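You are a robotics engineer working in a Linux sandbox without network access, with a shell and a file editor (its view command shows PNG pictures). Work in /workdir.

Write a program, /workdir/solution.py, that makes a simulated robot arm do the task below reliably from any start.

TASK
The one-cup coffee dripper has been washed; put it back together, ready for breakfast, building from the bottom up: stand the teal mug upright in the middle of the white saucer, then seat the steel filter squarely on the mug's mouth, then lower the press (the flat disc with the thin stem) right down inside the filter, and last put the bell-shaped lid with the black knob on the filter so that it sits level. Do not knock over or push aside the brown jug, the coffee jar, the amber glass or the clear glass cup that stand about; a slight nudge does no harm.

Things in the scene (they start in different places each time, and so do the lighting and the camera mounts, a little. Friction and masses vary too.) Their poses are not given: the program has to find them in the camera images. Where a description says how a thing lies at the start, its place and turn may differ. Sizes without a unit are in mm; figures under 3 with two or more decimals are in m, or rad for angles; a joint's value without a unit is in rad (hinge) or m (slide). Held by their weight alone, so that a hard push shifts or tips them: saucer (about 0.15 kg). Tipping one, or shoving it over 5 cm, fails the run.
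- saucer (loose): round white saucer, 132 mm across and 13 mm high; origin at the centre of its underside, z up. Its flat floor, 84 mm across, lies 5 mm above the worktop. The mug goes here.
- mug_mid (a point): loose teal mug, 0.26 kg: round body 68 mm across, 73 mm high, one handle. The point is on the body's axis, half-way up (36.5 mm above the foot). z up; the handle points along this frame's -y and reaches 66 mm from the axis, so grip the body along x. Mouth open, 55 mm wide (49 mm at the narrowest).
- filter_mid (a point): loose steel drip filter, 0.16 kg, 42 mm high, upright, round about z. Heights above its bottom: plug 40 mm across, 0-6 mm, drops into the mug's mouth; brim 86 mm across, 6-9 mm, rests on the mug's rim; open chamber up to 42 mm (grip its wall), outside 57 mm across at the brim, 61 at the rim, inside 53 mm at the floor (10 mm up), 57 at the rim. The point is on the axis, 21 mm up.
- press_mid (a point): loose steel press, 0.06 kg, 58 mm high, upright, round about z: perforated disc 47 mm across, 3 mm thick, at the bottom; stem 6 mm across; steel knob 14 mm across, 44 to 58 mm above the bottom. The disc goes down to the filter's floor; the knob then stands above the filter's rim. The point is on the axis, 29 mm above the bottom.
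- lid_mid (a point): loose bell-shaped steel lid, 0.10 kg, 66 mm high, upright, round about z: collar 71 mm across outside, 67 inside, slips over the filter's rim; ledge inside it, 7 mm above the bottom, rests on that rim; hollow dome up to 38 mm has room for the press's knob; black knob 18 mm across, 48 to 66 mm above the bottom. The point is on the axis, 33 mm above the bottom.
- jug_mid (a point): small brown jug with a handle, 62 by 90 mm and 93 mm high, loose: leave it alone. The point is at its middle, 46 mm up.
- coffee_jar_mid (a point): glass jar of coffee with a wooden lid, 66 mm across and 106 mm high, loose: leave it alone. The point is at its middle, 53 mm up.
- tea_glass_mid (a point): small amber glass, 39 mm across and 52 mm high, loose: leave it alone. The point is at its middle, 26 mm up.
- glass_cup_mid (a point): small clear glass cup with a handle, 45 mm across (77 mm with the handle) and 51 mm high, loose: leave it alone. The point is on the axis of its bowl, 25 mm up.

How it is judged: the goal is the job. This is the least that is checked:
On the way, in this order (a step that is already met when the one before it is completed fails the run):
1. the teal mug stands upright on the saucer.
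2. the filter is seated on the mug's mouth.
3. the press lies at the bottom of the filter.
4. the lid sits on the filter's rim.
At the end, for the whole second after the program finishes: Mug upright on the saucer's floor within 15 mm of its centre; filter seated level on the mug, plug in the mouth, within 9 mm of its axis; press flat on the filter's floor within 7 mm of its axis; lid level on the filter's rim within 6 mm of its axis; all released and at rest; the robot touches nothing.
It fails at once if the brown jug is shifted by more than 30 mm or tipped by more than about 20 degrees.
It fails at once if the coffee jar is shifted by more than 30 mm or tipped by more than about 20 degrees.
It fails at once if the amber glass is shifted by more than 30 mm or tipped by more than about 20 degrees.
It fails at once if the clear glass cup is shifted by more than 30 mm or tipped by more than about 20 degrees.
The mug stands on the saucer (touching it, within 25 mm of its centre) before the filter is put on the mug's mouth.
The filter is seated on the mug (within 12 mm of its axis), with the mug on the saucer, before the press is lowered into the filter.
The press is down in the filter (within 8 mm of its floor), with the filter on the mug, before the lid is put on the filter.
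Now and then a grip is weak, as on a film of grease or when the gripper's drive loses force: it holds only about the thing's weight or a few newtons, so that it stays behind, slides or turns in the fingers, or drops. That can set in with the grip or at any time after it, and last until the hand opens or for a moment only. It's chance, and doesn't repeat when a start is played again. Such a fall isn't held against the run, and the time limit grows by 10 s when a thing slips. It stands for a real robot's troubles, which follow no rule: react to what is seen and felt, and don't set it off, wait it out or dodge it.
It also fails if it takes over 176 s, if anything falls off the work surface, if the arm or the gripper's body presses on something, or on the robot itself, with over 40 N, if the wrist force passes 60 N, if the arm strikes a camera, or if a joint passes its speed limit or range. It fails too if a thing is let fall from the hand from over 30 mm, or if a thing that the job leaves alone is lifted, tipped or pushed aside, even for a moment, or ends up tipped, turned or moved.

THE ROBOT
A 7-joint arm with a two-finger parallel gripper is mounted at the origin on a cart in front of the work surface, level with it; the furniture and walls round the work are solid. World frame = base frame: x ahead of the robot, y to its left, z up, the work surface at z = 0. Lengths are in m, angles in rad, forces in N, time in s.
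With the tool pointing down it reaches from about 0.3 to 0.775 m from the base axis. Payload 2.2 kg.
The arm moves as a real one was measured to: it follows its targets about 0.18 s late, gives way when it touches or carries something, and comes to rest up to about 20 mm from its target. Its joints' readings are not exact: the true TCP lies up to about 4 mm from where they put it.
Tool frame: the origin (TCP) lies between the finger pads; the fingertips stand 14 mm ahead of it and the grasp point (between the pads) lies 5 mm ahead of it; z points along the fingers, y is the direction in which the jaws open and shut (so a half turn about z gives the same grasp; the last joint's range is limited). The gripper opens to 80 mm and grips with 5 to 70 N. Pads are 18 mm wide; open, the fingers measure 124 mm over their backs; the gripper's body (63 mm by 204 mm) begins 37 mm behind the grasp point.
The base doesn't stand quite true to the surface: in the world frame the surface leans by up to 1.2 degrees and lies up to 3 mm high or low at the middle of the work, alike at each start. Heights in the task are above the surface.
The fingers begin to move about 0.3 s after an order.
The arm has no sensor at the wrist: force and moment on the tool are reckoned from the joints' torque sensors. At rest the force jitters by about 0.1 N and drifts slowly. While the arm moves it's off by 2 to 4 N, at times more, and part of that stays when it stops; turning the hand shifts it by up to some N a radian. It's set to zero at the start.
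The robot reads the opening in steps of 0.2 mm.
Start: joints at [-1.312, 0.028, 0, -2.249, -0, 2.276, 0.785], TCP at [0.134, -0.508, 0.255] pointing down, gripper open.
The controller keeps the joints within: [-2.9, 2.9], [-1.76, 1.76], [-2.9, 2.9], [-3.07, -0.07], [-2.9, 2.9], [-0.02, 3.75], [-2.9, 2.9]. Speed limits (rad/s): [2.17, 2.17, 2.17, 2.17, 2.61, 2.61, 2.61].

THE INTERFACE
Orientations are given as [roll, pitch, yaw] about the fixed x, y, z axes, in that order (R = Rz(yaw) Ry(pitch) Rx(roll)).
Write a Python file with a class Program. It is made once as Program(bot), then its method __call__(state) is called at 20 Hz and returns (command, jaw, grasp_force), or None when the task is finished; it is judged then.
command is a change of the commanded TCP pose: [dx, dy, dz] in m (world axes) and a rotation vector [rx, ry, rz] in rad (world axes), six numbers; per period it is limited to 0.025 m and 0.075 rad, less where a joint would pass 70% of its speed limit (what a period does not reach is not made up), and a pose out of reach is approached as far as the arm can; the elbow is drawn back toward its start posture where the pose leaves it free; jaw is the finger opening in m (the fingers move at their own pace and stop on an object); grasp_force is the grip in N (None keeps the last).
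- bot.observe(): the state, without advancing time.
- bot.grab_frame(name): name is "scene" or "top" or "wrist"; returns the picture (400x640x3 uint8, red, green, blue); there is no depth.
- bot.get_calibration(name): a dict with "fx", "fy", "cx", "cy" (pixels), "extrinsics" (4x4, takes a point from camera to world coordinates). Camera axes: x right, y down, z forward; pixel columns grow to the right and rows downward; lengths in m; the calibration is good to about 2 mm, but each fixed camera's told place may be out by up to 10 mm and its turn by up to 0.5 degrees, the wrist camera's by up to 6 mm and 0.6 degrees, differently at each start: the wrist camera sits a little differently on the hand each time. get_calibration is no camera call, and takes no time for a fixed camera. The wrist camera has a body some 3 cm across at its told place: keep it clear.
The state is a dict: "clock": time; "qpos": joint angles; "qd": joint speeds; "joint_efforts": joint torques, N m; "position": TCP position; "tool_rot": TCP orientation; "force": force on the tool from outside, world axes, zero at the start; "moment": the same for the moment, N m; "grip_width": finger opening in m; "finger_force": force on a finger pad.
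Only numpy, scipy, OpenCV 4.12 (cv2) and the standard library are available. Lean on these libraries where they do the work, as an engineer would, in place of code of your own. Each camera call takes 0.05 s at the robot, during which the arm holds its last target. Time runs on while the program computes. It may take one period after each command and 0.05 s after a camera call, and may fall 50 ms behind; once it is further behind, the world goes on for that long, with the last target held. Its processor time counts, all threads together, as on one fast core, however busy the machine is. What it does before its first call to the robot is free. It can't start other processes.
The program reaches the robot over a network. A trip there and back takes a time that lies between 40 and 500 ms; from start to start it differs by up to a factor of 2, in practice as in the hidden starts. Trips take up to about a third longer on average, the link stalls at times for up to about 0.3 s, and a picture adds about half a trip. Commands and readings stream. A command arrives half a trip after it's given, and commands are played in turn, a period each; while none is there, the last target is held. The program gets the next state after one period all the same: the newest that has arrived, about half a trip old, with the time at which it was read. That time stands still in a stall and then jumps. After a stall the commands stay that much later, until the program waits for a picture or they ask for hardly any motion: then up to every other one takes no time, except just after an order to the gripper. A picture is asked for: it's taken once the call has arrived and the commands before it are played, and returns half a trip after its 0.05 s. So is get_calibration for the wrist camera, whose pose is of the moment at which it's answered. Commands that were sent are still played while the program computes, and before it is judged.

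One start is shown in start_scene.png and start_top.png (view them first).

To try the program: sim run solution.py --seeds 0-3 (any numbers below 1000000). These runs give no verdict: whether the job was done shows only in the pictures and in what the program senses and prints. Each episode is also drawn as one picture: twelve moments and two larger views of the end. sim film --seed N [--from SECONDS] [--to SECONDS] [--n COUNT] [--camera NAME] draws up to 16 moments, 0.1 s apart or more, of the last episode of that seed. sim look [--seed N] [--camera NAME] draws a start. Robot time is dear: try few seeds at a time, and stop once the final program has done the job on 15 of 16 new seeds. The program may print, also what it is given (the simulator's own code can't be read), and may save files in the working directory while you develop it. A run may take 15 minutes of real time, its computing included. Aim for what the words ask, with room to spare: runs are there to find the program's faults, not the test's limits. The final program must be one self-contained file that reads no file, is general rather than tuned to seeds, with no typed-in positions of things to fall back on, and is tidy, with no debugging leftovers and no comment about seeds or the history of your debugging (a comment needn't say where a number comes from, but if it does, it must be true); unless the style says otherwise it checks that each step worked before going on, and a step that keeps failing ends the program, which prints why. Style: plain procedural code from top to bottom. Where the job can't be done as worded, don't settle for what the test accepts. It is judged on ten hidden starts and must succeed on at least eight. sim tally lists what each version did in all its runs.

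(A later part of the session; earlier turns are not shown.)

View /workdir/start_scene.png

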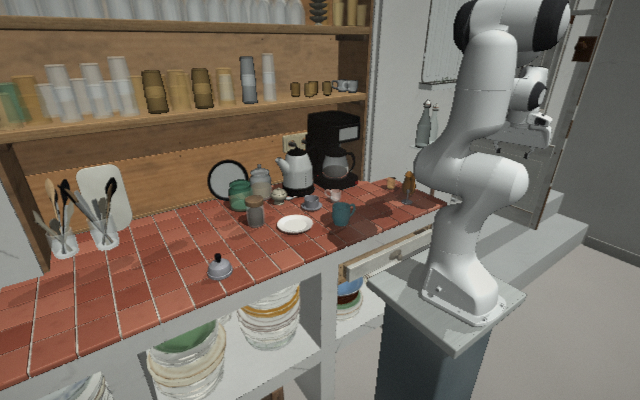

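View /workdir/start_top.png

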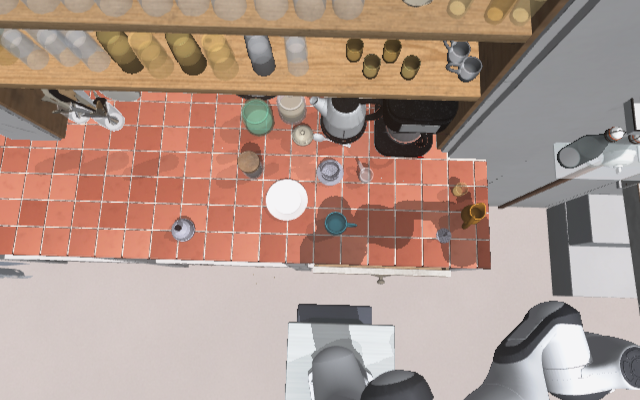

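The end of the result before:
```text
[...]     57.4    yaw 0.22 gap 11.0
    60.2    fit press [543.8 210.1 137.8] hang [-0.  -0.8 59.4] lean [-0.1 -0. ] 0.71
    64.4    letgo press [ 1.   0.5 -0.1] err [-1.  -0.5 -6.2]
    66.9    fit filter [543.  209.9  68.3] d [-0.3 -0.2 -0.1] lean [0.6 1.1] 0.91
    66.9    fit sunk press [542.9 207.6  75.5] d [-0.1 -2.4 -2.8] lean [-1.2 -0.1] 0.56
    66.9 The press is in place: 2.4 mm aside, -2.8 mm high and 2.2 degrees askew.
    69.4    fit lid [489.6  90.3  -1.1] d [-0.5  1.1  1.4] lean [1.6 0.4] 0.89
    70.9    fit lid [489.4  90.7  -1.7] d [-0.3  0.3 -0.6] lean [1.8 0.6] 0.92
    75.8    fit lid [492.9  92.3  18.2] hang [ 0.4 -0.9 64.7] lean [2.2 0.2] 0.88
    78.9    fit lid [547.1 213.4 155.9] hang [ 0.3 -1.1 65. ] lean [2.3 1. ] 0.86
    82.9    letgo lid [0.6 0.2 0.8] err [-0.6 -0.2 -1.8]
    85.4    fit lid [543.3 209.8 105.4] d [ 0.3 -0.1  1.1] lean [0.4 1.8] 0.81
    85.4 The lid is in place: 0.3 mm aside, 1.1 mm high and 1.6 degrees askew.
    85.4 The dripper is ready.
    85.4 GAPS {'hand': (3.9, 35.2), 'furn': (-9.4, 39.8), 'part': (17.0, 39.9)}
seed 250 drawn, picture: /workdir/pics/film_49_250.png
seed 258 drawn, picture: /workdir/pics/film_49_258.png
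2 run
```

```bash
cd /workdir && sim film --seed 250 --from 42 --to 54 --n 9 --camera top; sim film --seed 250 --from 42 --to 54 --n 9 --camera scene; python3 - <<'F'
import pickle,numpy as np
np.set_printoptions(precision=3,suppress=True,linewidth=200)
L=pickle.load(open('data/run_250.pkl','rb'))
for st,t,r,h in L['log'][::4]:
    if np.linalg.norm(st['force'])>5 or 44<st['clock']<53: print('%.1f'%st['clock'],st['position'],st['tool_rot'][2].round(2),st['force'],st['grip_width'],h)
F
```

View /workdir/looks/250.png

```text
picture: /workdir/pics/part_0_250.png
picture: /workdir/pics/part_1_250.png
17.4 [0.471 0.213 0.069] -1.52 [0.999 3.507 3.537] 0.06355999999999999 mug
17.6 [0.47  0.212 0.068] -1.52 [0.75  3.032 4.348] 0.063787 mug
17.8 [0.47  0.212 0.068] -1.52 [0.463 2.935 4.375] 0.063787 None
18.0 [0.47  0.212 0.068] -1.52 [0.492 2.973 4.242] 0.063787 None
29.2 [0.475 0.212 0.093] -1.54 [ 0.548 -0.886 -5.946] 0.064468 mug
29.6 [0.475 0.192 0.176] -1.55 [-0.12   6.5    1.338] 0.064468 mug
39.9 [ 0.487 -0.071  0.147] 0.02 [5.74  1.211 0.763] 0.079904 None
40.1 [ 0.491 -0.076  0.147] 0.18 [6.12  2.814 0.364] 0.079904 None
40.5 [ 0.501 -0.108  0.146] 0.65 [ 4.249  2.714 -0.033] 0.079904 None
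40.7 [ 0.506 -0.122  0.146] 0.89 [6.282 2.924 0.598] 0.079904 None
40.9 [ 0.511 -0.136  0.146] 1.13 [5.445 4.912 1.605] 0.079904 None
41.1 [ 0.516 -0.15   0.146] 1.37 [5.839 6.753 1.785] 0.079904 None
41.3 [ 0.522 -0.165  0.146] 1.62 [ 5.923  8.017 -0.398] 0.079904 None
41.5 [ 0.527 -0.178  0.146] 1.85 [6.239 6.931 1.063] 0.079904 None
41.7 [ 0.532 -0.192  0.146] 2.09 [5.163 7.141 0.731] 0.079904 None
41.9 [ 0.537 -0.206  0.146] 2.32 [ 4.146  7.731 -0.15 ] 0.079904 None
42.1 [ 0.548 -0.219  0.146] 2.51 [-0.348  7.343  0.6  ] 0.079904 None
42.3 [ 0.581 -0.223  0.148] 2.58 [0.647 5.399 1.651] 0.079904 None
42.5 [ 0.605 -0.22   0.144] 2.59 [-2.275  6.719  2.537] 0.079904 None
42.7 [ 0.604 -0.222  0.141] 2.6 [-2.155  8.246  2.299] 0.079904 None
43.4 [ 0.604 -0.225  0.141] 2.61 [-3.504  8.1    3.401] 0.079904 None
43.6 [ 0.604 -0.225  0.141] 2.61 [-3.06   8.098  2.88 ] 0.079904 None
43.8 [ 0.604 -0.226  0.14 ] 2.61 [-1.714  6.693  3.736] 0.079904 None
44.0 [ 0.604 -0.228  0.121] 2.61 [1.012 7.379 5.491] 0.079904 None
44.2 [ 0.603 -0.226  0.082] 2.61 [3.858 8.12  2.167] 0.079904 None
44.4 [ 0.604 -0.226  0.068] 2.6 [3.347 8.124 1.504] 0.079904 None
44.6 [ 0.608 -0.227  0.071] 2.6 [3.798 8.567 0.141] 0.079904 None
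44.6 [ 0.608 -0.227  0.071] 2.6 [3.869 8.737 0.226] 0.079904 None
45.4 [ 0.608 -0.227  0.071] 2.6 [3.899 8.843 0.797] 0.079904 None
45.6 [ 0.608 -0.227  0.071] 2.6 [3.919 8.709 0.793] 0.079904 None
45.8 [ 0.608 -0.227  0.071] 2.6 [3.884 8.784 0.769] 0.079904 None
46.0 [ 0.608 -0.227  0.071] 2.6 [3.86  8.674 0.759] 0.079904 None
46.2 [ 0.608 -0.227  0.071] 2.6 [4.271 8.524 0.757] 0.079904 None
46.4 [ 0.607 -0.228  0.071] 2.6 [4.52  8.657 1.107] 0.079904 None
46.6 [ 0.607 -0.228  0.07 ] 2.6 [4.866 8.817 1.213] 0.079904 None
46.8 [ 0.606 -0.229  0.07 ] 2.6 [4.997 8.013 1.583] 0.079904 None
47.0 [ 0.605 -0.228  0.068] 2.6 [4.959 7.478 2.394] 0.079904 None
47.2 [ 0.603 -0.228  0.065] 2.6 [4.509 7.695 1.762] 0.079904 None
47.4 [ 0.602 -0.228  0.061] 2.6 [3.381 6.887 2.368] 0.079904 None
47.6 [ 0.602 -0.227  0.056] 2.6 [3.959 7.357 2.462] 0.079904 None
47.8 [ 0.602 -0.228  0.053] 2.6 [3.334 7.631 1.992] 0.079904 None
48.0 [ 0.603 -0.228  0.051] 2.61 [3.305 7.312 2.353] 0.079904 None
48.2 [ 0.604 -0.228  0.049] 2.61 [3.692 7.019 2.542] 0.079904 None
48.4 [ 0.604 -0.228  0.043] 2.61 [4.604 8.098 2.275] 0.079904 None
48.6 [ 0.603 -0.228  0.036] 2.6 [3.241 7.487 2.047] 0.079904 None
48.8 [ 0.602 -0.228  0.031] 2.6 [2.774 8.35  1.707] 0.079904 None
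49.0 [ 0.603 -0.228  0.028] 2.6 [2.651 8.039 1.775] 0.079904 None
49.2 [ 0.603 -0.228  0.026] 2.59 [3.222 7.983 1.087] 0.079904 None
49.4 [ 0.604 -0.228  0.026] 2.59 [2.846 7.852 1.087] 0.079904 None
49.6 [ 0.604 -0.228  0.026] 2.59 [2.925 7.874 0.867] 0.06923499999999999 None
49.8 [ 0.604 -0.228  0.027] 2.59 [2.646 8.102 1.139] 0.058793 None
50.0 [ 0.604 -0.228  0.027] 2.59 [2.721 8.108 0.939] 0.058793 filter
50.2 [ 0.604 -0.228  0.027] 2.59 [2.766 7.961 0.986] 0.058793 filter
50.4 [ 0.604 -0.228  0.027] 2.59 [ 2.886  7.914 -1.475] 0.058793 filter
50.6 [ 0.606 -0.229  0.033] 2.59 [ 3.236  6.267 -3.332] 0.058793 filter
50.8 [ 0.607 -0.229  0.041] 2.59 [ 3.995  6.923 -1.926] 0.058793 filter
51.0 [ 0.607 -0.229  0.043] 2.59 [ 3.922  6.842 -2.01 ] 0.058793 filter
51.6 [ 0.606 -0.229  0.042] 2.59 [ 4.093  6.708 -1.618] 0.058793 filter
51.8 [ 0.606 -0.229  0.043] 2.59 [ 4.378  6.588 -2.882] 0.058793 filter
52.0 [ 0.608 -0.23   0.062] 2.59 [ 3.454  6.598 -2.304] 0.058793 filter
52.2 [ 0.602 -0.23   0.097] 2.59 [-1.088  8.222 -6.955] 0.058793 filter
52.4 [ 0.599 -0.232  0.143] 2.58 [ 6.789  6.159 -1.504] 0.058793 filter
52.6 [ 0.567 -0.226  0.163] 2.57 [ 4.634  6.301 -0.702] 0.058793 filter
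52.8 [ 0.535 -0.194  0.159] 2.49 [ 3.362  6.839 -0.284] 0.058793 filter
53.0 [ 0.519 -0.141  0.157] 2.39 [ 2.778  5.913 -0.993] 0.058793 filter
53.2 [ 0.504 -0.091  0.157] 2.29 [3.786 4.849 0.085] 0.058793 filter
53.4 [ 0.487 -0.044  0.158] 2.19 [5.621 6.026 0.034] 0.058793 filter
53.6 [0.469 0.003 0.157] 2.08 [5.329 7.    0.892] 0.058793 filter
53.8 [0.459 0.028 0.146] 2.03 [4.741 7.12  1.288] 0.058793 filter
54.0 [0.454 0.03  0.131] 2.02 [4.999 7.678 0.266] 0.058793 filter
54.2 [0.454 0.029 0.128] 2.01 [4.651 8.794 0.672] 0.058793 filter
54.8 [0.454 0.028 0.128] 2.01 [4.735 9.065 0.395] 0.058793 filter
55.0 [0.454 0.028 0.128] 2.01 [4.635 8.879 0.141] 0.058793 filter
55.2 [0.454 0.028 0.128] 2.01 [4.842 8.914 0.188] 0.058793 filter
55.4 [0.454 0.028 0.128] 2.01 [4.677 8.704 0.04 ] 0.058793 filter
55.6 [0.456 0.028 0.127] 2.01 [4.362 8.354 0.001] 0.058793 filter
55.8 [0.457 0.029 0.123] 2.01 [4.097 8.294 0.524] 0.058793 filter
56.0 [0.456 0.03  0.118] 2.01 [ 3.714  7.143 -0.103] 0.058793 filter
56.2 [0.456 0.03  0.114] 2.01 [ 3.554  6.702 -0.5  ] 0.058793 filter
56.4 [0.455 0.029 0.112] 2.01 [3.977 6.57  0.154] 0.058793 filter
56.6 [0.455 0.029 0.112] 2.01 [4.323 6.279 0.306] 0.058793 filter
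56.8 [0.455 0.028 0.11 ] 2.01 [4.701 5.787 0.722] 0.058793 filter
57.0 [0.454 0.028 0.105] 2.01 [4.972 5.259 0.99 ] 0.058793 filter
57.2 [0.454 0.028 0.099] 2.01 [4.733 5.223 1.067] 0.058793 filter
57.4 [0.455 0.029 0.099] 2.01 [4.448 5.124 3.038] 0.058793 filter
57.6 [0.455 0.029 0.099] 2.01 [4.216 5.135 2.949] 0.058793 None
57.8 [0.455 0.029 0.099] 2.01 [4.298 5.305 2.923] 0.058793 None
58.0 [0.455 0.029 0.098] 2.01 [4.611 5.086 1.718] 0.06741899999999999 None
58.2 [0.455 0.029 0.097] 2.01 [4.987 4.713 1.94 ] 0.07944999999999999 None
58.4 [0.455 0.029 0.097] 2.01 [5.159 4.688 1.879] 0.079904 None
58.6 [0.455 0.029 0.097] 2.01 [5.059 4.627 1.915] 0.079904 None
58.8 [0.455 0.029 0.097] 2.01 [5.035 4.502 1.389] 0.079904 None
59.0 [0.456 0.029 0.103] 2.01 [4.844 4.696 0.043] 0.079904 None
59.2 [0.456 0.028 0.119] 2.01 [ 5.174  6.438 -0.5  ] 0.079904 None
59.4 [0.457 0.028 0.137] 2.01 [ 4.693  5.967 -0.537] 0.079904 None
59.6 [0.457 0.028 0.148] 2.01 [ 4.826  5.649 -0.317] 0.079904 None
59.8 [0.457 0.027 0.149] 2.01 [ 4.93   5.545 -0.775] 0.079904 None
60.3 [0.457 0.027 0.149] 2.01 [ 5.035  5.613 -0.67 ] 0.079904 None
60.5 [0.457 0.029 0.149] 2.01 [ 5.457  5.211 -0.325] 0.079904 None
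60.9 [0.46  0.091 0.155] 2.02 [ 5.834  3.367 -0.299] 0.046081 None
61.1 [0.463 0.144 0.156] 2.02 [5.224 5.342 1.102] 0.040179 None
61.3 [0.466 0.193 0.155] 2.02 [6.058 5.203 1.204] 0.039952 None
61.5 [0.47  0.245 0.155] 2.02 [7.087 5.229 1.036] 0.039952 None
61.7 [0.473 0.292 0.156] 2.02 [ 5.839  6.562 -0.015] 0.039952 None
61.9 [0.476 0.341 0.155] 2.02 [3.676 5.764 0.268] 0.039952 None
62.1 [0.479 0.374 0.151] 2.03 [5.237 6.095 0.653] 0.039952 None
62.3 [0.482 0.384 0.141] 2.03 [3.226 7.231 0.127] 0.039952 None
62.5 [0.486 0.382 0.141] 2.02 [3.323 6.261 0.522] 0.039952 None
63.2 [0.487 0.382 0.141] 2.02 [3.42 6.15 0.62] 0.039952 None
63.4 [0.487 0.382 0.141] 2.02 [3.319 6.194 0.585] 0.039952 None
63.6 [0.486 0.381 0.139] 2.02 [3.777 5.761 2.136] 0.039952 None
63.8 [0.484 0.381 0.119] 2.03 [4.986 6.67  1.509] 0.039952 None
64.0 [0.482 0.38  0.095] 2.03 [3.512 5.329 2.31 ] 0.039952 None
64.2 [0.482 0.38  0.092] 2.03 [3.124 5.398 3.933] 0.039952 None
64.9 [0.483 0.38  0.092] 2.03 [3.306 5.857 3.639] 0.039952 None
65.1 [0.483 0.38  0.092] 2.03 [3.395 5.863 3.666] 0.039952 None
65.3 [0.483 0.379 0.092] 2.03 [3.118 5.986 4.059] 0.039952 None
65.5 [0.483 0.38  0.092] 2.02 [3.148 5.415 3.744] 0.039952 None
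65.7 [0.483 0.382 0.092] 2.03 [3.544 5.011 3.185] 0.039952 None
65.9 [0.482 0.384 0.092] 2.03 [4.553 4.679 2.475] 0.039952 None
66.1 [0.481 0.385 0.091] 2.03 [4.474 4.538 2.706] 0.039952 None
66.3 [0.48  0.385 0.088] 2.03 [4.314 5.842 3.501] 0.039952 None
66.5 [0.479 0.384 0.083] 2.03 [4.944 5.999 3.299] 0.039952 None
66.7 [0.479 0.384 0.078] 2.03 [4.144 5.921 2.173] 0.039952 None
66.9 [0.479 0.384 0.075] 2.03 [3.869 6.693 2.376] 0.039952 None
67.1 [0.479 0.384 0.072] 2.03 [3.902 6.64  2.441] 0.039952 None
67.3 [0.479 0.383 0.065] 2.03 [3.75  6.929 2.947] 0.039952 None
67.5 [0.479 0.383 0.06 ] 2.02 [4.615 6.672 2.457] 0.039952 None
67.7 [0.479 0.383 0.057] 2.02 [4.692 6.902 2.016] 0.039952 None
67.9 [0.479 0.383 0.056] 2.02 [4.595 6.926 1.652] 0.039724999999999996 None
68.1 [0.479 0.383 0.056] 2.02 [4.508 6.837 1.459] 0.022699999999999998 None
68.3 [0.479 0.383 0.057] 2.02 [4.33  6.902 1.268] 0.013165999999999999 None
68.5 [0.479 0.383 0.057] 2.02 [4.441 6.772 1.27 ] 0.013165999999999999 press
68.7 [0.479 0.383 0.057] 2.02 [4.432 6.812 1.115] 0.013165999999999999 press
68.9 [0.479 0.383 0.057] 2.02 [ 4.305  6.932 -0.478] 0.013165999999999999 press
69.1 [0.48  0.384 0.065] 2.02 [ 4.858  7.106 -2.245] 0.013165999999999999 press
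69.3 [0.481 0.385 0.074] 2.02 [ 4.805  6.825 -2.082] 0.013165999999999999 press
69.5 [0.481 0.385 0.076] 2.02 [ 4.445  7.27  -1.85 ] 0.013165999999999999 press
70.2 [0.481 0.385 0.075] 2.02 [ 4.245  7.568 -1.469] 0.013165999999999999 press
70.4 [0.481 0.385 0.076] 2.02 [ 4.351  7.481 -2.492] 0.013165999999999999 press
70.6 [0.481 0.385 0.094] 2.02 [ 4.392  6.482 -2.327] 0.013165999999999999 press
70.8 [0.482 0.385 0.143] 2.01 [ 4.166  7.087 -1.97 ] 0.013165999999999999 press
71.0 [0.483 0.378 0.189] 2.0 [ 3.921  8.425 -0.677] 0.013165999999999999 press
71.2 [0.482 0.343 0.2  ] 2.0 [ 4.088 10.066 -0.707] 0.013165999999999999 press
71.4 [0.482 0.286 0.195] 2.0 [5.092 7.825 0.802] 0.013165999999999999 press
71.6 [0.478 0.232 0.194] 1.99 [4.005 6.042 0.518] 0.013165999999999999 press
71.8 [0.473 0.182 0.195] 1.99 [ 6.428  7.621 -0.96 ] 0.013165999999999999 press
72.0 [0.469 0.134 0.195] 1.99 [5.329 7.847 0.849] 0.013165999999999999 press
72.2 [0.464 0.084 0.195] 1.98 [ 6.141  8.693 -0.207] 0.013165999999999999 press
72.4 [0.46  0.042 0.195] 1.98 [3.614 6.324 1.873] 0.013165999999999999 press
72.6 [0.457 0.03  0.193] 1.98 [4.825 5.945 0.331] 0.013165999999999999 press
72.8 [0.456 0.032 0.193] 1.98 [5.417 5.813 0.119] 0.013165999999999999 press
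73.0 [0.456 0.033 0.193] 1.98 [5.539 5.264 0.067] 0.013165999999999999 press
73.7 [0.456 0.032 0.193] 1.98 [ 5.349  5.418 -0.448] 0.013165999999999999 press
73.9 [0.456 0.032 0.193] 1.98 [ 5.334  5.44  -0.457] 0.013165999999999999 press
74.1 [0.456 0.032 0.193] 1.98 [ 5.278  5.424 -0.498] 0.013165999999999999 press
74.3 [0.456 0.032 0.193] 1.98 [ 5.073  5.239 -0.679] 0.013165999999999999 press
74.5 [0.455 0.032 0.191] 1.99 [ 5.559  6.098 -0.214] 0.013165999999999999 press
74.7 [0.455 0.031 0.189] 1.99 [4.891 6.603 0.702] 0.013165999999999999 press
74.9 [0.455 0.03  0.185] 2.0 [4.622 6.419 0.949] 0.013165999999999999 press
75.1 [0.455 0.03  0.18 ] 2.0 [4.544 6.687 1.047] 0.013165999999999999 press
75.3 [0.455 0.03  0.177] 2.01 [5.523 6.402 0.629] 0.013165999999999999 press
75.5 [0.456 0.03  0.174] 2.01 [5.637 5.822 1.547] 0.013165999999999999 press
75.7 [0.456 0.03  0.17 ] 2.01 [5.306 6.376 0.915] 0.013165999999999999 press
75.9 [0.456 0.03  0.164] 2.01 [6.328 6.81  1.156] 0.013165999999999999 press
76.1 [0.456 0.03  0.159] 2.01 [5.026 6.423 1.884] 0.013165999999999999 press
76.3 [0.456 0.03  0.154] 2.02 [5.339 6.447 1.728] 0.013165999999999999 press
76.5 [0.455 0.03  0.149] 2.02 [5.005 5.822 2.544] 0.013165999999999999 press
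76.7 [0.455 0.03  0.144] 2.02 [4.9   6.122 2.143] 0.013165999999999999 press
76.9 [0.455 0.03  0.139] 2.02 [4.222 5.904 2.115] 0.013165999999999999 press
77.1 [0.456 0.03  0.135] 2.02 [4.342 5.425 2.577] 0.013165999999999999 press
77.3 [0.456 0.03  0.135] 2.02 [4.15  5.676 4.167] 0.013165999999999999 None
77.5 [0.456 0.03  0.135] 2.02 [4.033 5.527 4.331] 0.013165999999999999 None
77.7 [0.456 0.03  0.135] 2.02 [4.    5.589 4.441] 0.013165999999999999 None
77.9 [0.456 0.03  0.134] 2.02 [5.202 5.921 2.881] 0.025651 None
78.1 [0.456 0.03  0.133] 2.02 [5.132 5.861 2.904] 0.039498 None
78.3 [0.456 0.03  0.133] 2.02 [5.264 5.961 3.068] 0.039952 None
78.5 [0.456 0.03  0.133] 2.02 [5.284 5.914 3.043] 0.039952 None
78.7 [0.456 0.031 0.133] 2.02 [5.174 6.071 2.642] 0.039952 None
78.9 [0.456 0.031 0.139] 2.02 [6.434 6.617 0.664] 0.039952 None
79.1 [0.455 0.031 0.154] 2.02 [6.548 5.567 0.988] 0.039952 None
79.3 [0.454 0.031 0.17 ] 2.02 [6.554 6.131 0.298] 0.039952 None
79.5 [0.454 0.031 0.175] 2.02 [6.628 5.978 0.403] 0.039952 None
80.0 [0.454 0.031 0.175] 2.02 [6.826 5.908 0.365] 0.039952 None
80.2 [0.454 0.031 0.175] 2.02 [6.758 6.077 0.683] 0.039952 None
80.4 [0.454 0.025 0.175] 2.02 [5.672 8.051 2.24 ] 0.042903 None
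80.6 [ 0.455 -0.012  0.176] 2.02 [4.444 8.06  0.826] 0.044038 None
80.8 [ 0.451 -0.064  0.177] 2.01 [5.55  5.61  1.782] 0.044038 None
81.0 [ 0.442 -0.115  0.177] 2.01 [5.487 7.685 0.118] 0.044038 None
81.2 [ 0.437 -0.164  0.182] 2.01 [5.105 8.887 0.529] 0.044038 None
81.4 [ 0.435 -0.212  0.182] 2.02 [5.891 7.758 0.193] 0.044038 None
81.6 [ 0.432 -0.259  0.18 ] 2.01 [4.367 6.727 0.732] 0.044038 None
81.8 [ 0.428 -0.29   0.166] 2.01 [3.843 6.681 2.72 ] 0.044038 None
82.0 [ 0.427 -0.293  0.145] 2.01 [5.898 7.28  0.448] 0.044038 None
82.2 [ 0.43  -0.291  0.141] 2.02 [5.193 6.474 0.024] 0.044038 None
82.4 [ 0.431 -0.292  0.142] 2.02 [ 4.664  7.75  -0.384] 0.044038 None
83.0 [ 0.431 -0.292  0.141] 2.01 [4.482 7.356 0.37 ] 0.044038 None
83.2 [ 0.431 -0.291  0.141] 2.01 [4.263 7.121 0.664] 0.044038 None
83.3 [ 0.432 -0.292  0.134] 2.02 [4.073 8.248 3.034] 0.044038 None
83.6 [ 0.431 -0.292  0.109] 2.02 [3.173 7.12  2.068] 0.044038 None
83.8 [ 0.432 -0.292  0.099] 2.02 [4.678 5.436 2.286] 0.044038 None
84.0 [ 0.434 -0.293  0.101] 2.02 [3.843 5.598 0.775] 0.044038 None
84.5 [ 0.435 -0.293  0.1  ] 2.02 [3.553 5.856 0.45 ] 0.044038 None
84.6 [ 0.435 -0.293  0.1  ] 2.02 [3.558 5.909 0.482] 0.044038 None
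84.8 [ 0.435 -0.293  0.1  ] 2.02 [3.79  5.765 0.424] 0.044038 None
85.0 [ 0.435 -0.293  0.1  ] 2.02 [3.981 5.877 0.642] 0.044038 None
85.2 [ 0.435 -0.293  0.1  ] 2.02 [4.158 5.968 0.866] 0.044038 None
85.4 [ 0.434 -0.294  0.1  ] 2.01 [4.373 6.475 0.825] 0.044038 None
85.6 [ 0.433 -0.294  0.098] 2.01 [4.64  6.616 1.698] 0.044038 None
85.8 [ 0.431 -0.294  0.095] 2.02 [4.674 5.466 2.513] 0.044038 None
86.0 [ 0.429 -0.293  0.09 ] 2.02 [5.281 5.917 2.376] 0.044038 None
86.2 [ 0.429 -0.293  0.084] 2.02 [5.053 7.819 1.759] 0.044038 None
86.4 [ 0.43  -0.294  0.081] 2.02 [5.095 8.407 1.731] 0.044038 None
86.7 [ 0.431 -0.294  0.079] 2.02 [5.377 8.102 1.384] 0.044038 None
86.8 [ 0.432 -0.294  0.078] 2.01 [5.06  8.056 1.183] 0.044038 None
87.0 [ 0.432 -0.294  0.074] 2.01 [5.255 7.152 1.474] 0.044038 None
87.1 [ 0.432 -0.294  0.071] 2.01 [5.497 7.738 2.178] 0.044038 None
87.4 [ 0.432 -0.294  0.063] 2.01 [3.328 7.035 1.947] 0.044038 None
87.6 [ 0.432 -0.294  0.061] 2.01 [3.122 6.693 2.112] 0.044038 None
87.8 [ 0.432 -0.294  0.059] 2.01 [2.933 6.679 1.583] 0.044038 None
88.0 [ 0.432 -0.294  0.057] 2.01 [3.395 7.208 1.535] 0.044038 None
88.2 [ 0.432 -0.295  0.057] 2.01 [3.275 7.247 1.533] 0.03632 None
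88.5 [ 0.432 -0.295  0.057] 2.0 [3.41  7.404 2.63 ] 0.017252 None
88.7 [ 0.433 -0.295  0.057] 2.01 [2.959 7.116 1.356] 0.017252 lid
88.8 [ 0.433 -0.295  0.057] 2.01 [2.959 7.257 1.543] 0.017252 lid
89.0 [ 0.433 -0.295  0.057] 2.01 [3.232 7.134 0.591] 0.017252 lid
89.2 [ 0.433 -0.295  0.059] 2.01 [ 3.556  6.586 -1.911] 0.017252 lid
89.4 [ 0.434 -0.295  0.069] 2.01 [ 2.806  7.217 -2.017] 0.017252 lid
89.6 [ 0.435 -0.296  0.077] 2.01 [ 3.84   7.118 -0.947] 0.017252 lid
90.2 [ 0.434 -0.296  0.077] 2.01 [ 4.374  6.235 -0.19 ] 0.017252 lid
90.4 [ 0.434 -0.296  0.077] 2.01 [ 4.387  6.251 -0.224] 0.017252 lid
90.6 [ 0.434 -0.295  0.079] 2.01 [ 3.935  6.213 -1.069] 0.017252 lid
90.8 [ 0.435 -0.296  0.103] 2.01 [ 5.85   5.235 -3.027] 0.017252 lid
91.0 [ 0.436 -0.295  0.157] 2.0 [ 3.442  3.884 -1.343] 0.017252 lid
91.2 [ 0.434 -0.289  0.209] 2.0 [ 3.707  5.575 -0.332] 0.017252 lid
91.4 [ 0.44  -0.264  0.23 ] 2.0 [5.756 4.313 0.009] 0.017252 lid
91.6 [ 0.447 -0.21   0.226] 2.01 [ 4.27   5.534 -0.99 ] 0.017252 lid
91.8 [ 0.45  -0.157  0.225] 2.01 [3.066 5.186 0.463] 0.017252 lid
92.0 [ 0.453 -0.108  0.226] 2.02 [ 4.897  5.059 -0.689] 0.017252 lid
92.2 [ 0.455 -0.061  0.226] 2.02 [ 4.364  4.314 -1.255] 0.017252 lid
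92.4 [ 0.458 -0.01   0.226] 2.03 [ 5.567  5.887 -0.458] 0.017252 lid
92.6 [0.457 0.023 0.225] 2.03 [3.059 5.384 0.375] 0.017252 lid
92.8 [0.457 0.028 0.22 ] 2.03 [ 3.707  5.463 -0.172] 0.017252 lid
93.0 [0.457 0.026 0.218] 2.02 [ 4.16   5.991 -0.462] 0.017252 lid
93.7 [0.457 0.026 0.218] 2.02 [ 4.167  5.427 -1.93 ] 0.017252 lid
93.9 [0.457 0.026 0.218] 2.02 [ 4.224  5.352 -1.94 ] 0.017252 lid
94.1 [0.457 0.026 0.219] 2.02 [ 3.842  5.121 -1.597] 0.017252 lid
94.3 [0.457 0.027 0.219] 2.02 [ 4.048  4.969 -1.652] 0.017252 lid
94.5 [0.457 0.028 0.218] 2.02 [ 4.098  4.583 -1.504] 0.017252 lid
94.7 [0.458 0.029 0.216] 2.02 [ 4.588  4.798 -1.181] 0.017252 lid
94.9 [0.458 0.03  0.213] 2.02 [5.566 4.543 0.229] 0.017252 lid
95.1 [0.458 0.03  0.208] 2.02 [5.744 5.071 0.493] 0.017252 lid
95.3 [0.457 0.031 0.204] 2.01 [5.613 4.475 0.728] 0.017252 lid
95.5 [0.457 0.03  0.2  ] 2.01 [5.069 5.717 1.023] 0.017252 lid
95.5 [0.457 0.03  0.198] 2.01 [5.046 5.753 0.174] 0.017252 lid
95.9 [0.457 0.029 0.192] 2.01 [5.481 6.049 1.339] 0.017252 lid
96.1 [0.457 0.029 0.19 ] 2.01 [4.97  5.338 1.43 ] 0.017252 lid
96.3 [0.457 0.029 0.187] 2.02 [5.111 5.765 1.447] 0.017252 lid
96.5 [0.457 0.029 0.182] 2.02 [4.739 6.2   1.615] 0.017252 lid
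96.7 [0.457 0.029 0.178] 2.02 [4.281 4.763 1.098] 0.017252 lid
96.9 [0.457 0.029 0.175] 2.02 [4.172 4.233 1.766] 0.017252 lid
97.1 [0.457 0.029 0.171] 2.02 [4.532 4.819 1.02 ] 0.017252 lid
97.2 [0.457 0.029 0.167] 2.02 [3.704 5.017 1.179] 0.017252 lid
97.5 [0.458 0.029 0.165] 2.02 [3.414 5.13  4.719] 0.017252 lid
97.7 [0.458 0.029 0.165] 2.02 [3.056 4.928 6.038] 0.017252 None
97.9 [0.458 0.029 0.165] 2.02 [2.929 5.103 6.258] 0.017252 None
98.1 [0.458 0.029 0.165] 2.02 [2.958 5.121 6.176] 0.017252 None
98.3 [0.457 0.029 0.163] 2.02 [4.659 4.832 2.062] 0.027920999999999998 None
98.5 [0.457 0.029 0.16 ] 2.02 [5.637 5.179 1.954] 0.043129999999999995 None
98.7 [0.457 0.029 0.159] 2.02 [5.843 5.09  2.24 ] 0.044038 None
98.9 [0.457 0.029 0.159] 2.02 [5.896 5.209 2.298] 0.044038 None
98.9 [0.457 0.029 0.159] 2.02 [5.908 5.152 2.202] 0.044038 None
99.3 [0.457 0.03  0.159] 2.02 [5.718 5.009 1.594] 0.044038 None
99.5 [0.457 0.03  0.164] 2.02 [ 6.103  5.305 -0.516] 0.044038 None
99.7 [0.458 0.029 0.177] 2.02 [5.911 6.55  0.33 ] 0.044038 None
99.9 [0.46  0.029 0.194] 2.02 [ 4.348  6.379 -0.467] 0.044038 None
100.1 [0.46  0.029 0.208] 2.02 [ 4.514  7.487 -0.045] 0.044038 None
100.3 [0.459 0.029 0.211] 2.02 [ 4.226  6.813 -0.964] 0.044038 None
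```

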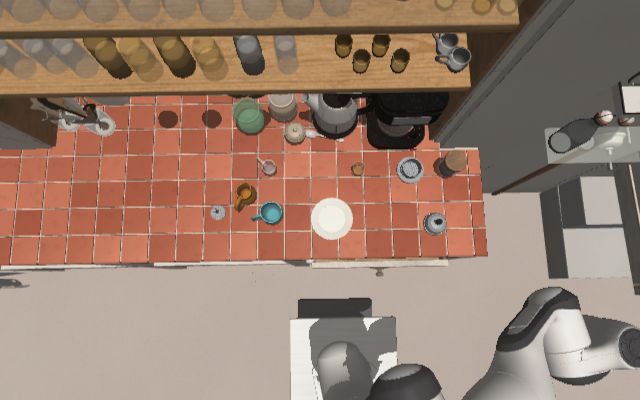

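View /workdir/pics/part_0_250.png

View /workdir/pics/part_1_250.png

```bash
cd /workdir && python3 - <<'F'
import pickle,numpy as np
np.set_printoptions(precision=3,suppress=True,linewidth=200)
L=pickle.load(open('data/run_250.pkl','rb'))
for st,t,r,h in L['log']:
    if 52.0<st['clock']<52.7 or 41.9<st['clock']<42.9 or 29<st['clock']<29.8: print('%.2f'%st['clock'],st['position'],st['force'],st['moment'])
F
```

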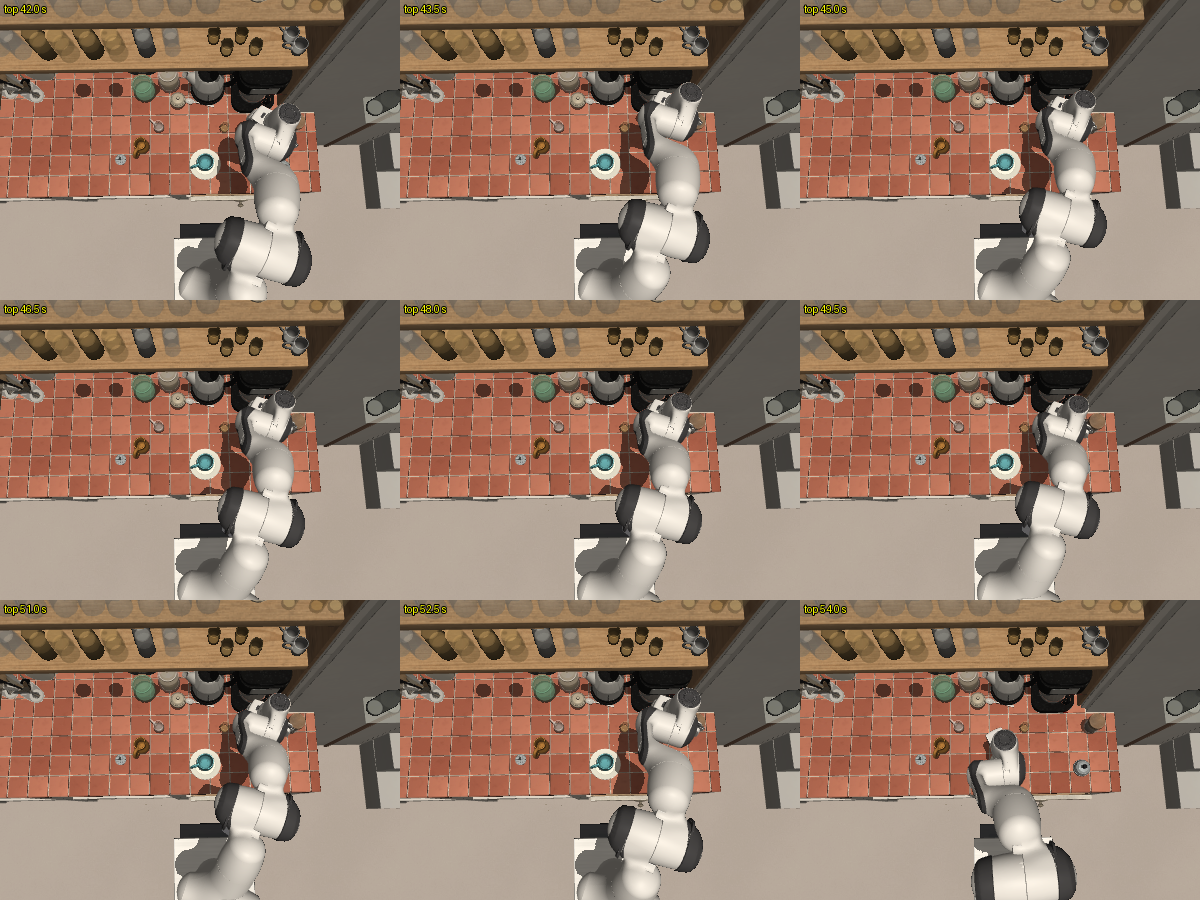

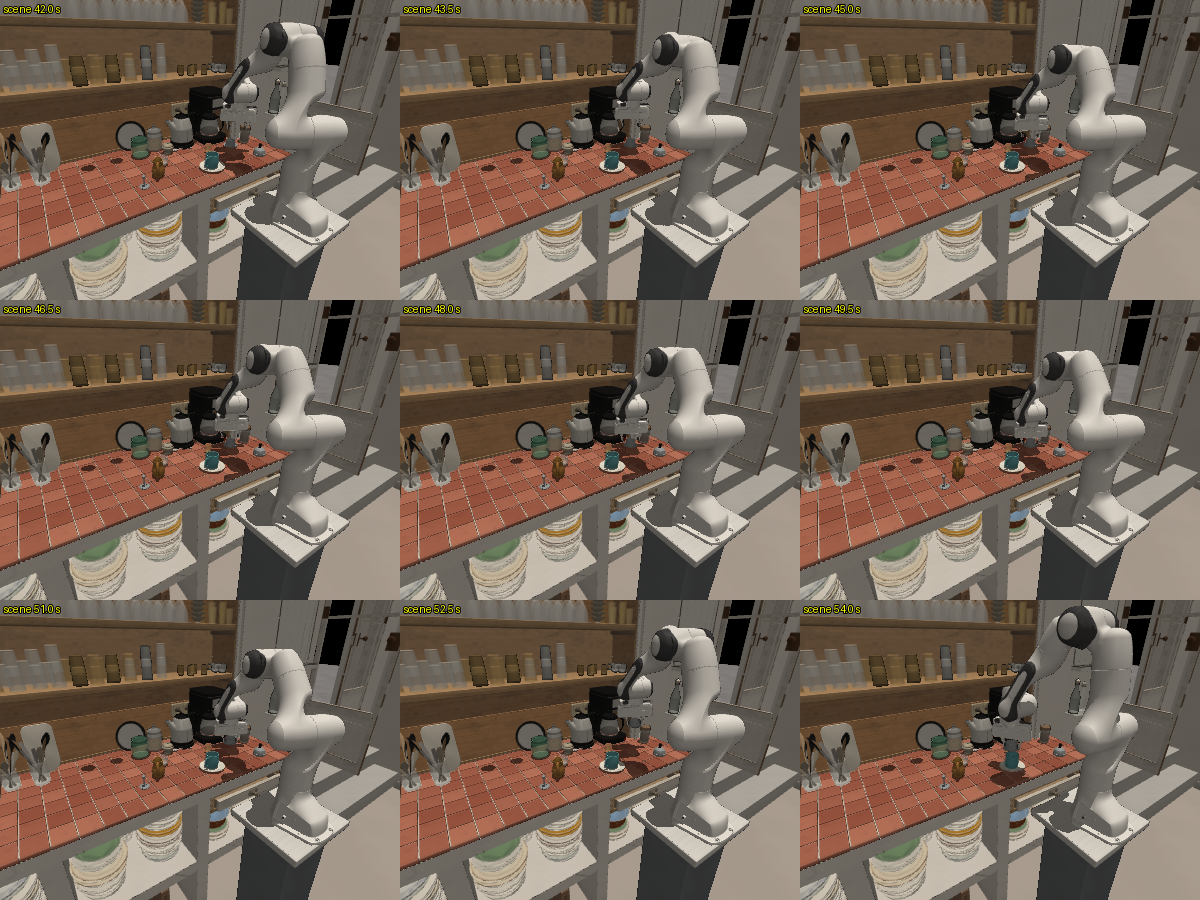

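```text
29.05 [0.473 0.212 0.068] [ 0.799  1.2   -3.184] [ 0.114 -0.105  0.12 ]
29.11 [0.473 0.212 0.072] [ 0.785  1.357 -3.897] [ 0.127 -0.081  0.127]
29.16 [0.474 0.212 0.077] [ 0.59   1.465 -4.379] [ 0.144 -0.051  0.128]
29.21 [0.474 0.212 0.085] [ 0.147  0.168 -5.01 ] [ 0.145 -0.006  0.023]
29.25 [0.475 0.212 0.093] [ 0.548 -0.886 -5.946] [ 0.168  0.037 -0.021]
29.30 [0.475 0.212 0.104] [-1.311  0.711 -4.385] [ 0.168  0.028 -0.041]
29.35 [0.476 0.212 0.117] [-0.392  1.497 -4.14 ] [0.204 0.012 0.043]
29.41 [0.476 0.212 0.132] [ 0.616  1.557 -1.664] [ 0.12  -0.137  0.099]
29.45 [0.476 0.211 0.143] [-0.32   3.196 -0.654] [ 0.195 -0.115  0.122]
29.50 [0.476 0.21  0.155] [0.227 4.287 1.025] [ 0.228 -0.199  0.158]
29.55 [0.476 0.206 0.165] [0.251 4.785 1.971] [ 0.243 -0.176  0.185]
29.60 [0.476 0.2   0.172] [-0.01   7.125  1.398] [ 0.411 -0.151  0.29 ]
29.65 [0.475 0.192 0.176] [-0.12   6.5    1.338] [ 0.348 -0.193  0.266]
29.71 [0.474 0.178 0.178] [0.333 5.911 0.837] [ 0.261 -0.213  0.303]
29.76 [0.472 0.164 0.178] [-0.139  4.258 -0.15 ] [ 0.164 -0.143  0.21 ]
41.92 [ 0.537 -0.206  0.146] [ 4.146  7.731 -0.15 ] [ 0.209 -0.159 -0.64 ]
41.98 [ 0.539 -0.21   0.146] [4.018 7.67  1.036] [ 0.202 -0.043 -0.606]
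42.02 [ 0.54  -0.213  0.146] [2.985 7.752 0.849] [ 0.203 -0.015 -0.612]
42.08 [ 0.544 -0.216  0.146] [1.296 7.933 1.773] [ 0.195  0.152 -0.632]
42.12 [ 0.548 -0.219  0.146] [-0.348  7.343  0.6  ] [ 0.158  0.141 -0.58 ]
42.18 [ 0.555 -0.221  0.147] [0.039 7.304 0.832] [ 0.174  0.115 -0.554]
42.23 [ 0.562 -0.222  0.148] [0.423 5.997 0.432] [ 0.117  0.048 -0.462]
42.27 [ 0.57  -0.222  0.148] [0.077 5.232 1.285] [ 0.065  0.089 -0.441]
42.33 [ 0.581 -0.223  0.148] [0.647 5.399 1.651] [ 0.07   0.048 -0.45 ]
42.37 [ 0.586 -0.222  0.148] [1.561 5.408 1.889] [ 0.073  0.011 -0.448]
42.42 [ 0.595 -0.221  0.147] [1.201 5.596 1.319] [ 0.106 -0.044 -0.457]
42.48 [ 0.601 -0.22   0.146] [1.245 6.451 1.497] [ 0.142 -0.015 -0.491]
42.52 [ 0.605 -0.22   0.144] [-2.275  6.719  2.537] [ 0.189  0.149 -0.495]
42.58 [ 0.605 -0.22   0.142] [-3.903  7.275  2.422] [ 0.236  0.41  -0.167]
42.62 [ 0.605 -0.221  0.142] [-3.427  7.394  2.306] [ 0.244  0.393 -0.184]
42.67 [ 0.604 -0.222  0.141] [-2.613  7.923  2.361] [ 0.241  0.377 -0.245]
42.73 [ 0.604 -0.222  0.141] [-2.155  8.246  2.299] [ 0.261  0.34  -0.244]
42.77 [ 0.604 -0.222  0.141] [-2.987  8.325  3.005] [ 0.273  0.412 -0.223]
42.83 [ 0.604 -0.223  0.141] [-3.246  8.275  3.369] [ 0.31   0.404 -0.171]
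42.88 [ 0.604 -0.223  0.141] [-2.939  8.104  3.304] [ 0.296  0.411 -0.142]
52.02 [ 0.609 -0.23   0.068] [ 3.902  6.725 -2.355] [ 0.252 -0.145 -0.455]
52.08 [ 0.61  -0.23   0.084] [ 4.572  8.253 -2.176] [ 0.295 -0.207 -0.578]
52.12 [ 0.61  -0.231  0.092] [-14.781   8.731 -36.321] [-2.663  5.147  1.051]
52.17 [ 0.602 -0.23   0.097] [-1.088  8.222 -6.955] [ 0.222  0.913 -0.395]
52.23 [ 0.6   -0.23   0.109] [ 1.423  7.646 -4.531] [ 0.231  0.03  -0.365]
52.28 [ 0.6   -0.231  0.121] [ 3.795  7.495 -2.205] [ 0.279 -0.217 -0.544]
52.33 [ 0.601 -0.232  0.132] [ 5.147  6.24  -1.553] [ 0.24  -0.446 -0.471]
52.38 [ 0.599 -0.232  0.143] [ 6.789  6.159 -1.504] [ 0.256 -0.613 -0.404]
52.43 [ 0.593 -0.232  0.154] [ 5.885  6.589 -0.713] [ 0.256 -0.505 -0.471]
52.48 [ 0.587 -0.231  0.159] [ 5.658  7.009 -1.04 ] [ 0.271 -0.481 -0.501]
52.53 [ 0.575 -0.228  0.162] [ 4.48   6.296 -1.104] [ 0.216 -0.285 -0.461]
52.58 [ 0.567 -0.226  0.163] [ 4.634  6.301 -0.702] [ 0.166 -0.195 -0.479]
52.63 [ 0.556 -0.22   0.163] [3.019 5.822 0.134] [ 0.126 -0.024 -0.499]
52.67 [ 0.55  -0.216  0.162] [ 5.038  4.95  -0.231] [ 0.054 -0.082 -0.425]
```

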